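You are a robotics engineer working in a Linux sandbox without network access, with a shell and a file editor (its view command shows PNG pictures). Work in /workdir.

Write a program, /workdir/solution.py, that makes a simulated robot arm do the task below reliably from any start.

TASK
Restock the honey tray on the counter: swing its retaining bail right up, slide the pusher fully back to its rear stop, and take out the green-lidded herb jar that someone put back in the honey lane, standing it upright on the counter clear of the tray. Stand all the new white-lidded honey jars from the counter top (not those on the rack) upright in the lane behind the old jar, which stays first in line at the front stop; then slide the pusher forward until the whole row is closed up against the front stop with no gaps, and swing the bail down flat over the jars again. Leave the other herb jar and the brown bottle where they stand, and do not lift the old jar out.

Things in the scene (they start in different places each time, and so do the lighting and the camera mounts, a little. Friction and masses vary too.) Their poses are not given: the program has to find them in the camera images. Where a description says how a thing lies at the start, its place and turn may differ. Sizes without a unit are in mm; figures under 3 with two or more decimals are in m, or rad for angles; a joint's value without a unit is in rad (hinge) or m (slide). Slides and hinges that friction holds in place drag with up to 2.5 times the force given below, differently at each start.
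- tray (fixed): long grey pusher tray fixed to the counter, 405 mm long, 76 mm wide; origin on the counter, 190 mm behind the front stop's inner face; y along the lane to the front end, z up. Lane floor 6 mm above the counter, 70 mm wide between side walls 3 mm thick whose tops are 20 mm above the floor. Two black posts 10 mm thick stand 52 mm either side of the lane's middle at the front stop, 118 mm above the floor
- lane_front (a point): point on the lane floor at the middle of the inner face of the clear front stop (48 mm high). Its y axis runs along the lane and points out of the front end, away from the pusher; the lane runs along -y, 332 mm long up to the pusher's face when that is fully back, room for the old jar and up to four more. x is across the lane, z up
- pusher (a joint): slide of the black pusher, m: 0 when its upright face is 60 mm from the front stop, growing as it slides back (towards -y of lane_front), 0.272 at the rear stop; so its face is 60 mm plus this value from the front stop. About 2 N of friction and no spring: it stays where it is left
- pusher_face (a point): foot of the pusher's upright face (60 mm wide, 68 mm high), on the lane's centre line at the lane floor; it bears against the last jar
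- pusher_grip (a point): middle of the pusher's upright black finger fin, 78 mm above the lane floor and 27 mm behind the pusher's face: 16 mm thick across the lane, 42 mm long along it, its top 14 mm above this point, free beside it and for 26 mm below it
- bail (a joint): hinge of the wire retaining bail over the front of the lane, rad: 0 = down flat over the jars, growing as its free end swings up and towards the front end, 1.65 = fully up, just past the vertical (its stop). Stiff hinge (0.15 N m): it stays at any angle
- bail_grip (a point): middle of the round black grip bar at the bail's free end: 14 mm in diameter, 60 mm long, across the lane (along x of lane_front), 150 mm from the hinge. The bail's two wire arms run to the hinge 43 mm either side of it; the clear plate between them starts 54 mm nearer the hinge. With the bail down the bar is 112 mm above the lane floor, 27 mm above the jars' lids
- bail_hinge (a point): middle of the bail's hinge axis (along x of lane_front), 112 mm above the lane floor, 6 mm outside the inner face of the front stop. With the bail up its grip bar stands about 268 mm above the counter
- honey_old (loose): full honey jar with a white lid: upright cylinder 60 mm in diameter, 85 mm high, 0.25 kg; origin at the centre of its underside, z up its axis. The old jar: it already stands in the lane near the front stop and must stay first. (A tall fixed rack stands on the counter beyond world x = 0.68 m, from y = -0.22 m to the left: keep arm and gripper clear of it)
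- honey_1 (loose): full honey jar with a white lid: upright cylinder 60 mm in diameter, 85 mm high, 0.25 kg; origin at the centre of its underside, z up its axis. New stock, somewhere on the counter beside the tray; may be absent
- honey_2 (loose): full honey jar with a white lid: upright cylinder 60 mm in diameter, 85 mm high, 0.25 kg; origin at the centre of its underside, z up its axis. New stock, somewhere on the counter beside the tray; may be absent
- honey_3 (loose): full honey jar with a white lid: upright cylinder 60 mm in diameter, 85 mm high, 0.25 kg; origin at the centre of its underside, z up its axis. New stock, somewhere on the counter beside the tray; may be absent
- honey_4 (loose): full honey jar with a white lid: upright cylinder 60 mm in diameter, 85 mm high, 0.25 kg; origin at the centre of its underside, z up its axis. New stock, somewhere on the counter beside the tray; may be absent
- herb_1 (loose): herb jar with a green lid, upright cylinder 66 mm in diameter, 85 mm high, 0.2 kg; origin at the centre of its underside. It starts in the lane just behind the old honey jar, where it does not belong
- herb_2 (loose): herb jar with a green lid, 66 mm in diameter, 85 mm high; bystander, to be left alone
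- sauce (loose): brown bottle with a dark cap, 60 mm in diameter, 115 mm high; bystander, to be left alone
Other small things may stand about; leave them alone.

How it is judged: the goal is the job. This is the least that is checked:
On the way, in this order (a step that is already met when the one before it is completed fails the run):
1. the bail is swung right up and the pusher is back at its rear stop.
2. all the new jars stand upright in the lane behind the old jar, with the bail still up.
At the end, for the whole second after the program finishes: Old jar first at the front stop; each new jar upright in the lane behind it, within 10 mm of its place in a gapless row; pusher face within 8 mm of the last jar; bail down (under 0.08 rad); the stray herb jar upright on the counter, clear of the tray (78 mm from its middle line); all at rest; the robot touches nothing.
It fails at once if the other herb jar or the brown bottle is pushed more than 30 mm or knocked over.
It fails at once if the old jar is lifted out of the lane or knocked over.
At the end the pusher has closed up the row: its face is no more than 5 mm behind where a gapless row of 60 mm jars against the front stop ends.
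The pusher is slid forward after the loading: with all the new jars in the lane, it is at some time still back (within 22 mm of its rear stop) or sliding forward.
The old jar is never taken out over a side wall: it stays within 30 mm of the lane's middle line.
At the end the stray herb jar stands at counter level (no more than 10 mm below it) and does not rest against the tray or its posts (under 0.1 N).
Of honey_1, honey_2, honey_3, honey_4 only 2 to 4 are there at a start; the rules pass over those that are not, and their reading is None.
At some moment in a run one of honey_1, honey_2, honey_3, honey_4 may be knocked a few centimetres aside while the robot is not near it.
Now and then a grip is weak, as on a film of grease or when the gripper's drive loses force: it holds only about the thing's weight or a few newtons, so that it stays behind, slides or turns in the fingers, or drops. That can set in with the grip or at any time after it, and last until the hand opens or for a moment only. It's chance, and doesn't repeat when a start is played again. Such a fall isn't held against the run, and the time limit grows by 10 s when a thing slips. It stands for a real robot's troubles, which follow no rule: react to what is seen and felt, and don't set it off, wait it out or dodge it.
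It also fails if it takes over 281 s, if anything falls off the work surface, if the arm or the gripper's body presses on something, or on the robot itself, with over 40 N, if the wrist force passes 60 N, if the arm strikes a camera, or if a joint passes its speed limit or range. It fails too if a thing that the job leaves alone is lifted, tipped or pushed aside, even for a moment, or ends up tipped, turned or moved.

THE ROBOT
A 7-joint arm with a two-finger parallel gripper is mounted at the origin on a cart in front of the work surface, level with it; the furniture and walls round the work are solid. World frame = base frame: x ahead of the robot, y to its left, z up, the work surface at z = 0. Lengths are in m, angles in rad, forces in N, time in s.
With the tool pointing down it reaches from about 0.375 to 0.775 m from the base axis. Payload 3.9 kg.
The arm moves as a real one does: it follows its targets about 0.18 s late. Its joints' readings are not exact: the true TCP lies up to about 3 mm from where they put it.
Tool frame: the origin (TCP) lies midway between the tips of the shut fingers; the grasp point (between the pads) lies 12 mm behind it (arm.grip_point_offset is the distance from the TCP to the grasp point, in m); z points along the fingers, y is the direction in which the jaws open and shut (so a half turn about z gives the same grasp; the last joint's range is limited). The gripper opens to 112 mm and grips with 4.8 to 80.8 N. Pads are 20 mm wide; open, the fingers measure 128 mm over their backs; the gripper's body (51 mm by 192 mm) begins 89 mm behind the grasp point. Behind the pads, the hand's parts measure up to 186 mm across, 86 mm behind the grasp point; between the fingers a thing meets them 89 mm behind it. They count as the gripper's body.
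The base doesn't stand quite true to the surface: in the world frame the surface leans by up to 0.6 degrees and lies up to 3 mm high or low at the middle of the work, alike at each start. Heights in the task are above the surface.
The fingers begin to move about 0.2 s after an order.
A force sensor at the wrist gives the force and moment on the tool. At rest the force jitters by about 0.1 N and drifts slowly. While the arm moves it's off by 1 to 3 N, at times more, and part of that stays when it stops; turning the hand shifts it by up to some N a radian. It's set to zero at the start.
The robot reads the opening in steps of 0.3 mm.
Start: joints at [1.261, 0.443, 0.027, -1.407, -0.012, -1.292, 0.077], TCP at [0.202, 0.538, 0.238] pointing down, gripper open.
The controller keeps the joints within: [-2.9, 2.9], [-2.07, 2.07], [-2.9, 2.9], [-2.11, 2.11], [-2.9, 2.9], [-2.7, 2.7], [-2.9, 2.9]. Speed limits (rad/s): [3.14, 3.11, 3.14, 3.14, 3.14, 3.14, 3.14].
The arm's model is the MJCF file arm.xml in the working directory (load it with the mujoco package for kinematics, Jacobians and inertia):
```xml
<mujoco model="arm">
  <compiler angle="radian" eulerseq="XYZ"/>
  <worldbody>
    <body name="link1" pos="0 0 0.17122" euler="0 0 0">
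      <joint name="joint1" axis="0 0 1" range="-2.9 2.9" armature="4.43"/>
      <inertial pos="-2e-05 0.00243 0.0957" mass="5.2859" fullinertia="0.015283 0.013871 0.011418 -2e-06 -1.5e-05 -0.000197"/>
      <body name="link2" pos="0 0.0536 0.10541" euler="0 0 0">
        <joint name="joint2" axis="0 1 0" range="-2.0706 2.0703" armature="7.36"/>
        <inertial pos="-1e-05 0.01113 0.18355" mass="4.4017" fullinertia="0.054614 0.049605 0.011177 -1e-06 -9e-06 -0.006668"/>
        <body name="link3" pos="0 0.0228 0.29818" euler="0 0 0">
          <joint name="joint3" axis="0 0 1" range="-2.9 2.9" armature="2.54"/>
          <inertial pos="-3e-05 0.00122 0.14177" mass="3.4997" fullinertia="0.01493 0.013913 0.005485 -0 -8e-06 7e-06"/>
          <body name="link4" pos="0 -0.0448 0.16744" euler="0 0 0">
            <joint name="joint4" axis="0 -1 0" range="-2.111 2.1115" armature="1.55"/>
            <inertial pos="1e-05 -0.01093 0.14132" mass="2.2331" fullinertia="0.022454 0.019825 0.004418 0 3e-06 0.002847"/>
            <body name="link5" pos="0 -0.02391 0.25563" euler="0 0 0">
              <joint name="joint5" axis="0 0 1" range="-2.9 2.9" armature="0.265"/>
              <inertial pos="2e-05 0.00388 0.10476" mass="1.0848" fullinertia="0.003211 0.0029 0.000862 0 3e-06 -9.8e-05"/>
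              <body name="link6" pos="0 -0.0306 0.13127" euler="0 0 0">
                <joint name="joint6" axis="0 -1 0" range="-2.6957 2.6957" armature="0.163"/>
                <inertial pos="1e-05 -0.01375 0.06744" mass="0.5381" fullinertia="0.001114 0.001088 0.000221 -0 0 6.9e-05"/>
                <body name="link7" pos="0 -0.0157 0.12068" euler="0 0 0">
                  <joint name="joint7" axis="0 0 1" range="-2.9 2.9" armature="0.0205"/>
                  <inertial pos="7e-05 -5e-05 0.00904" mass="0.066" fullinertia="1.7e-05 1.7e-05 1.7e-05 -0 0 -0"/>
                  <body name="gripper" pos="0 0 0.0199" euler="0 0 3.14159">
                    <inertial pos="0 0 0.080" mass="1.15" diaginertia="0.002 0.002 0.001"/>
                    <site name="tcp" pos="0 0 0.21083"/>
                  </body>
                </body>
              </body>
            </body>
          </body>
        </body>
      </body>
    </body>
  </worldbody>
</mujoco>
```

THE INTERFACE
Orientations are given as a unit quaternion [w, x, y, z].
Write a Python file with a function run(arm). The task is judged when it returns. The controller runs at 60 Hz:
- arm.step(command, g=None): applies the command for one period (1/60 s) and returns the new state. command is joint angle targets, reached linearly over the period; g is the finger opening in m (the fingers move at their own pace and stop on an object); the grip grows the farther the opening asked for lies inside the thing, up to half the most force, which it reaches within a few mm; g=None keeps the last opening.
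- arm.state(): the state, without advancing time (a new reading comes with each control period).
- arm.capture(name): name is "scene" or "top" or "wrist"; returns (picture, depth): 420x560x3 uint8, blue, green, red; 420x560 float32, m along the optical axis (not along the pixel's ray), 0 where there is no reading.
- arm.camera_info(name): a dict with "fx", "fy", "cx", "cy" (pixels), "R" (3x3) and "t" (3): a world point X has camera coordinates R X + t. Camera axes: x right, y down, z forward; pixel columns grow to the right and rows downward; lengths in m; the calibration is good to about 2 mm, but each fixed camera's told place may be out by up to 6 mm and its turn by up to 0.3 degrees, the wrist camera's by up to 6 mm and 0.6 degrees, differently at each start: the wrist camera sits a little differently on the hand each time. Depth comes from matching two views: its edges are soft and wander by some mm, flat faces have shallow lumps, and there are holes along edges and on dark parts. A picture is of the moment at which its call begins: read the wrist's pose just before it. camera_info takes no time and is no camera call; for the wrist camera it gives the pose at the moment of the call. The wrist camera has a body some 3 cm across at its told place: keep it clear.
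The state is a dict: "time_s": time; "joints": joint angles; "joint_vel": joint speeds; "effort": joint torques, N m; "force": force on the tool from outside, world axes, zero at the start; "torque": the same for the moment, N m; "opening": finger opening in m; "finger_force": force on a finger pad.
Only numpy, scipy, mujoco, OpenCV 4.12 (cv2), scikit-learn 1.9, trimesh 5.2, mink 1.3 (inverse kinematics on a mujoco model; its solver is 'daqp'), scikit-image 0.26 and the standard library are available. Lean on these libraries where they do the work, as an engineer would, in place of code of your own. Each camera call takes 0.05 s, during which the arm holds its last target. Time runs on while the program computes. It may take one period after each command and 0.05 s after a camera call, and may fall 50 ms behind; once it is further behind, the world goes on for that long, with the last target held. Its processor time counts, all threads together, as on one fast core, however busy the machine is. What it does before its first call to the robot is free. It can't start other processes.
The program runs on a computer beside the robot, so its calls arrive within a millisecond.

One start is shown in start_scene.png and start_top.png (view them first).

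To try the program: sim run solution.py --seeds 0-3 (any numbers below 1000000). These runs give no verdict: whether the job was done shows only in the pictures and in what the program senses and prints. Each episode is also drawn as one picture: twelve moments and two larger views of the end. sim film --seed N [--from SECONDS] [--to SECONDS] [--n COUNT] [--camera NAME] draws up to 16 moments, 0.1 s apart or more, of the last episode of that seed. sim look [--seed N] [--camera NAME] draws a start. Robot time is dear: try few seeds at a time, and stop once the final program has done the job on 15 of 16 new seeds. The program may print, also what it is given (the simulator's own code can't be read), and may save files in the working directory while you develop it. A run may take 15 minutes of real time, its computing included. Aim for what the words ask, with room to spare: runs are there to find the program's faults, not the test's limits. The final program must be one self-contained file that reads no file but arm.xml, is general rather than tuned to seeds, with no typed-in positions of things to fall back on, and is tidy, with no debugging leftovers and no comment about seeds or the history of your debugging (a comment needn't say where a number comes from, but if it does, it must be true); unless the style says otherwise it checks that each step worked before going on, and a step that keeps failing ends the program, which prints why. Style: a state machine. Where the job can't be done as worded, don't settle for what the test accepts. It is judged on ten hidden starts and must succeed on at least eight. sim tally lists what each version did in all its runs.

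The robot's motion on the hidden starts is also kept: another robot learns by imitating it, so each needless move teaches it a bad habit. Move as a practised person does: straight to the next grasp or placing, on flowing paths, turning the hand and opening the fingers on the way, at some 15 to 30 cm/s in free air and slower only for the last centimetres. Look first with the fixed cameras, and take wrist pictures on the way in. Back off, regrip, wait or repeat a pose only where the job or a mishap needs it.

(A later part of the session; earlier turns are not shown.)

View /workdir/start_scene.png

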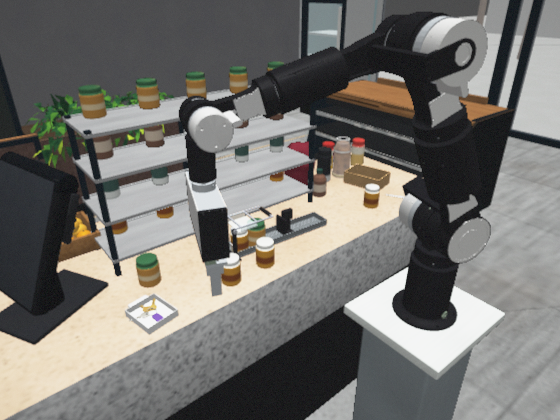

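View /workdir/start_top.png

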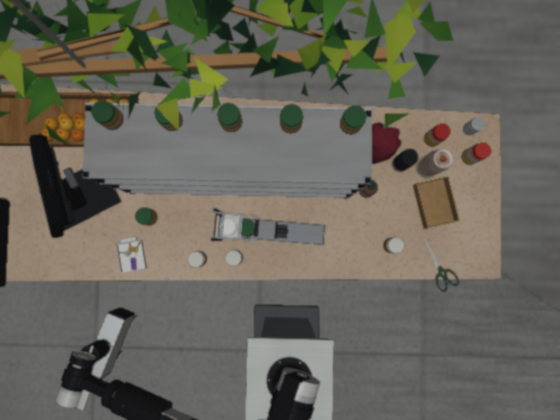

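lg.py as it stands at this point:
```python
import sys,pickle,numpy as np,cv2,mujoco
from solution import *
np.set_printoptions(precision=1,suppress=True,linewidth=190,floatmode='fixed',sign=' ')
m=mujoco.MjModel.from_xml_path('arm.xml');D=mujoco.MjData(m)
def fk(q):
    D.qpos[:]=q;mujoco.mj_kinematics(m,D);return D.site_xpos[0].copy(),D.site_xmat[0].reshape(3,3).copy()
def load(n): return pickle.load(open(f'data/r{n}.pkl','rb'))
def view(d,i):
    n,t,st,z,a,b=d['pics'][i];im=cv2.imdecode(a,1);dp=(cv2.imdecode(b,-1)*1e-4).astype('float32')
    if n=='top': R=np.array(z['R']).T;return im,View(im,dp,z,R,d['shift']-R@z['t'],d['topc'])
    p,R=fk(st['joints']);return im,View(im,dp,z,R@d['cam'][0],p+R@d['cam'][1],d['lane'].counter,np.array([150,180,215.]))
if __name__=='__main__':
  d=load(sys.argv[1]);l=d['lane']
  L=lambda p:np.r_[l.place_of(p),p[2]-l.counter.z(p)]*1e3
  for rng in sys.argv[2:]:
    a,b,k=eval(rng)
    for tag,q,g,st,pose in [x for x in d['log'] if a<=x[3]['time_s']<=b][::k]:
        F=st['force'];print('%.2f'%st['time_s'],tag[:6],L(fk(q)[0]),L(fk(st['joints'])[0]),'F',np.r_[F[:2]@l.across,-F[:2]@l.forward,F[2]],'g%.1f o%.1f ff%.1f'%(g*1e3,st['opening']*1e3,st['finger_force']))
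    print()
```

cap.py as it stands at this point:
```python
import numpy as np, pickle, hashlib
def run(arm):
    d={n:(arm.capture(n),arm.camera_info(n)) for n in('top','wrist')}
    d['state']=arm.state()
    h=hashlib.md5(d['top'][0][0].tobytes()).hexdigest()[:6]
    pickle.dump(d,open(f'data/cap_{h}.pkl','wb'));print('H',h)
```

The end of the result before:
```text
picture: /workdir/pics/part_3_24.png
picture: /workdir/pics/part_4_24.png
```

```bash
cd /workdir; python3 - <<'E'
from lg import *
img=np.full((1000,1600,3),255,'uint8')
for n,c in ((13,(255,0,0)),(0,(0,0,255)),(9,(0,150,0)),(25,(0,0,0))):
  d=load(n);A=[]
  for i,p in enumerate(d['pics']):
    if p[0]=='wrist' and p[1]!='survey':
        im,v=view(d,i);g=cv2.dilate(v.depth,np.ones((5,5)))-cv2.erode(v.depth,np.ones((5,5)))
        P=v.points[:285][((g<.012)&(v.depth>.08))[:285]];t,R=fk(p[2]['joints']);L=(P-t)@R
        P=P[(P[:,0]>.64)&(P[:,2]>.015)&~((abs(L[:,0])<.04)&(abs(L[:,1])<.11)&(L[:,2]<.01))];A.append(P[::3])
  P=np.vstack(A)
  Q=P[(P[:,1]>-.17)&(P[:,1]<.4)&(P[:,0]<.8)&(P[:,2]<.49)];img[(990-Q[:,2]*2000).astype(int),((Q[:,0]-.64)*4000).astype(int)]=c
  print(n,[(z,(np.percentile(Q[abs(Q[:,2]-z)<.05,0],.5)*1e3).round(1)) for z in(.09,.21,.33,.45) if (abs(Q[:,2]-z)<.05).sum()>100])
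  Q=P[(P[:,1]>-.3)&(P[:,1]<-.1)&(P[:,0]<.8)&(P[:,2]>.125)|(P[:,1]>-.23)&(P[:,1]<-.1)&(P[:,0]<.8)&(P[:,0]>.66)];img[(990-(Q[:,0]-.64)*4000).astype(int),(750+(-.1-Q[:,1])*4000).astype(int)]=c
for x in(.66,.68,.70):cv2.line(img,(int((x-.64)*4000),0),(int((x-.64)*4000),1000),(180,180,180));cv2.line(img,(750,int(990-(x-.64)*4000)),(1600,int(990-(x-.64)*4000)),(180,180,180))
for y in(-.2,-.22):cv2.line(img,(int(750+(-.1-y)*4000),0),(int(750+(-.1-y)*4000),1000),(180,180,180))
cv2.imwrite('a.png',img)
E
```

View /workdir/a.png

View /workdir/pics/part_4_24.png

```text
13 [(0.09, np.float32(672.0)), (0.21, np.float32(674.4)), (0.33, np.float32(676.5))]
0 [(0.09, np.float32(673.4)), (0.21, np.float32(674.8)), (0.33, np.float32(676.1))]
9 [(0.09, np.float32(673.0)), (0.21, np.float32(674.2))]
25 [(0.09, np.float32(673.0))]
```

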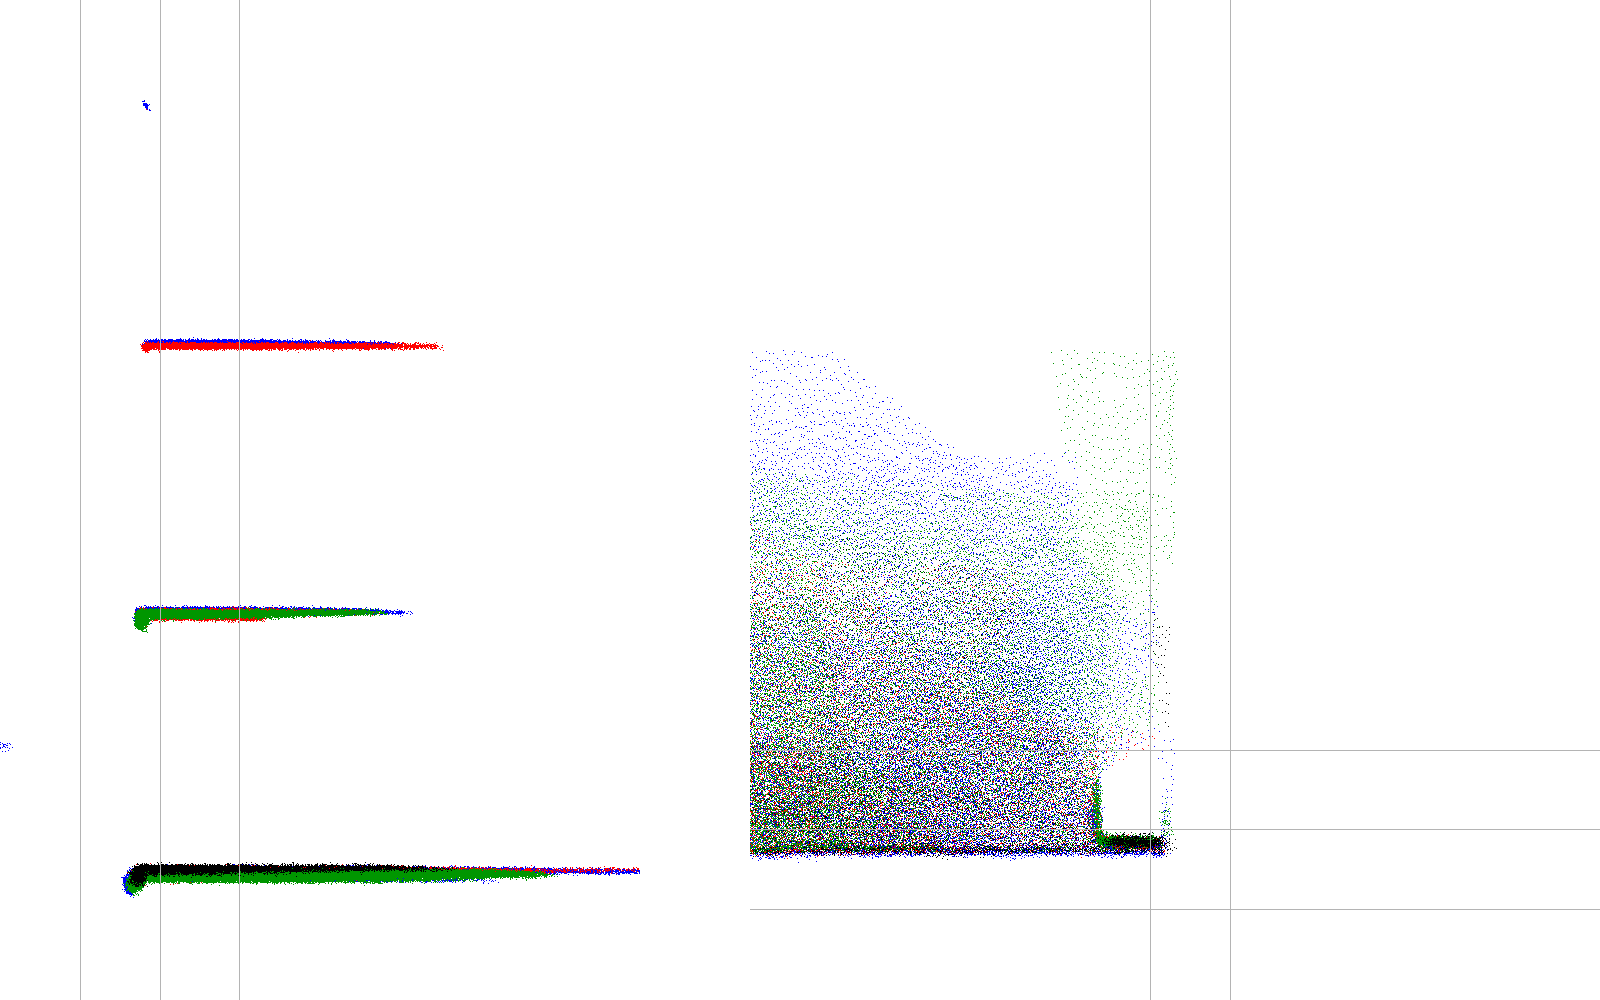

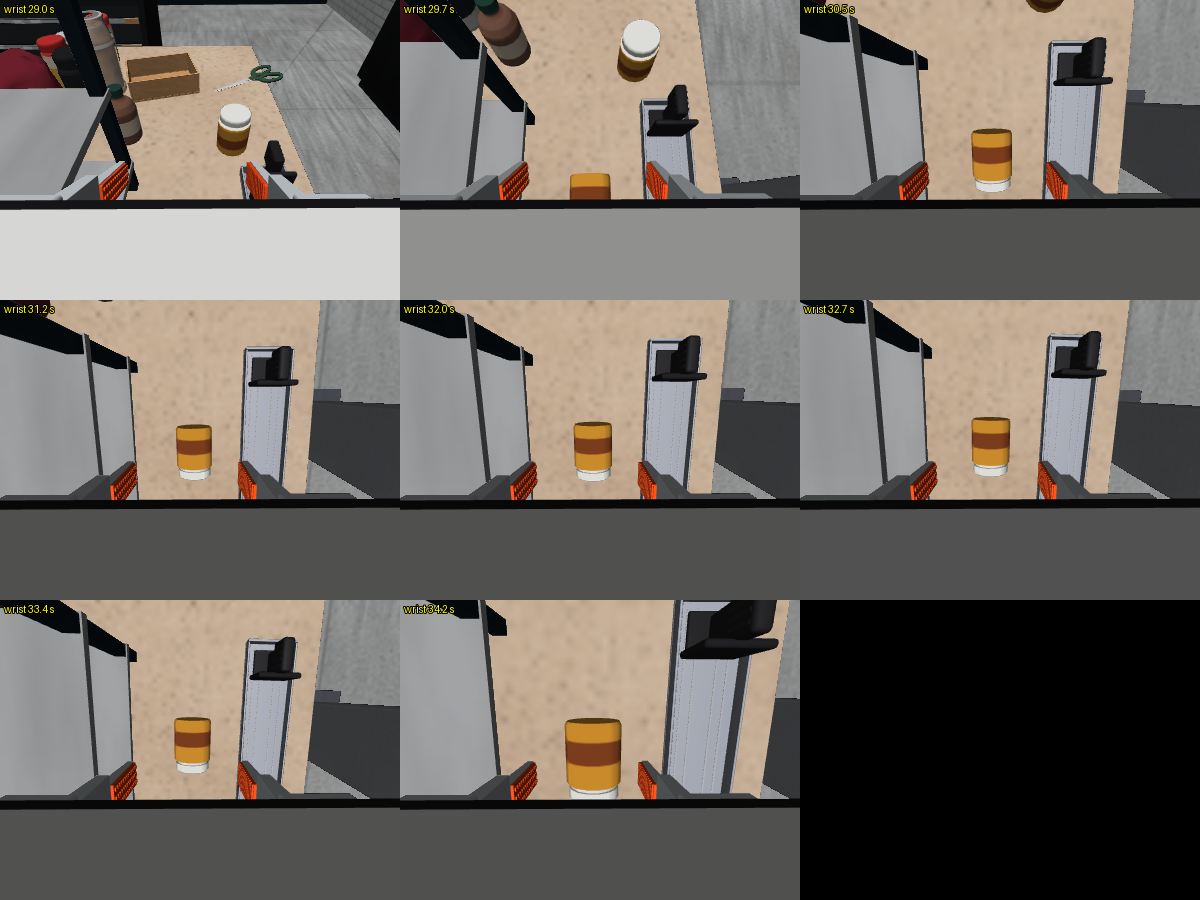

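```bash
cd /workdir; sim run cap.py --seeds 32-79 | awk '/^seed/{s=$2+0} /H /{system("mv data/cap_"$2".pkl data/s"s".pkl")}'; python3 - <<'E'
from lg import *
R_=[]
for i in range(80):
    d=pickle.load(open(f'data/s{i}.pkl','rb'))
    (im,dp),z=d['top'];R=np.array(z['R']);v=View(im,dp,z,R.T,-R.T@z['t']);J=find_standing(v,WORK_LOW,WORK_HIGH,.004);l=fit_lane(v,guess_lane(v,[j for j in J if j.diameter==HERB]),(.015,.012))
    # rack foot edge as a reference for the top camera's x error
    g=plan_grid((.64,0),(.70,.4),.001);w=v.sample(v.warm,v.counter.above(g,.06));ex=np.median(g[np.argmax(w<-.04,0),0,0])
    R_.append((i,l.point(0,.19,0)[0]*1e3-(ex-.673)*1e3,np.degrees(l.angle),l.point(0,0,0)[0]*1e3-(ex-.673)*1e3,l.point(0,.359,0)[0]*1e3-(ex-.673)*1e3,l.point(0,.359,0)[1]*1e3,ex*1e3,see_pusher(v,l,.012) is None))
R_=np.array(R_);print(R_[np.argsort(-R_[:,4])][:8]);print(R_[np.argsort(-R_[:,3])][:6]);print(R_[np.argsort(R_[:,4])][:4],R_[np.argsort(R_[:,3])][:4],R_[:,7].sum(),R_[:,2].min(),R_[:,2].max())
r=[cv2.resize(pickle.load(open(f'data/s{i}.pkl','rb'))['top'][0][0][165:295,100:440],None,fx=1.2,fy=1.2) for i in range(32,80)]
cv2.imwrite('a.png',np.vstack([np.hstack(r[i:i+4]) for i in range(0,48,4)]))
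E
```

View /workdir/a.png

```text
[[  50.0  565.8  100.9  529.9  597.8 -231.5  664.0    0.0]
 [  60.0  562.5  101.3  525.3  595.7 -132.0  683.0    0.0]
 [  78.0  567.2   97.7  541.6  590.0 -226.2  680.0    0.0]
 [  26.0  564.3   94.9  548.0  578.8 -172.7  667.0    0.0]
 [  45.0  551.1   97.1  527.5  572.1 -127.5  680.0    0.0]
 [  70.0  536.9  100.3  502.8  567.2 -189.0  673.0    0.0]
 [  73.0  532.5  101.1  496.1  564.9 -207.5  672.0    0.0]
 [   9.0  537.5   96.3  516.8  556.0 -206.2  680.0    0.0]]
[[  11.0  548.6   79.1  584.3  516.7 -253.4  663.0    0.0]
 [  13.0  565.6   84.5  583.8  549.4 -204.1  684.0    0.0]
 [  64.0  565.3   85.8  579.3  552.8 -276.9  677.0    0.0]
 [  55.0  557.1   83.6  578.1  538.3  -67.6  666.0    0.0]
 [  58.0  556.8   83.7  577.6  538.4 -295.0  675.0    0.0]
 [   0.0  537.9   78.3  576.3  503.7 -137.8  677.0    0.0]]
[[  18.0  457.7   80.4  489.2  429.6 -168.3  674.0    0.0]
 [  67.0  444.5   85.3  459.9  430.8 -266.6  678.0    0.0]
 [  32.0  445.6   85.7  459.7  433.0 -119.6  674.0    0.0]
 [  39.0  446.6   85.7  461.0  433.9 -157.8  676.0    0.0]] [[   1.0  466.4  100.2  432.8  496.2 -127.6  669.0    0.0]
 [   3.0  440.7   92.0  434.1  446.6 -219.7  672.0    0.0]
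 [  53.0  470.8  100.0  437.7  500.2 -109.6  673.0    1.0]
 [  48.0  451.5   94.2  437.7  463.8 -231.8  678.0    0.0]] 1.0 78.34090588915775 101.29937003984321
```

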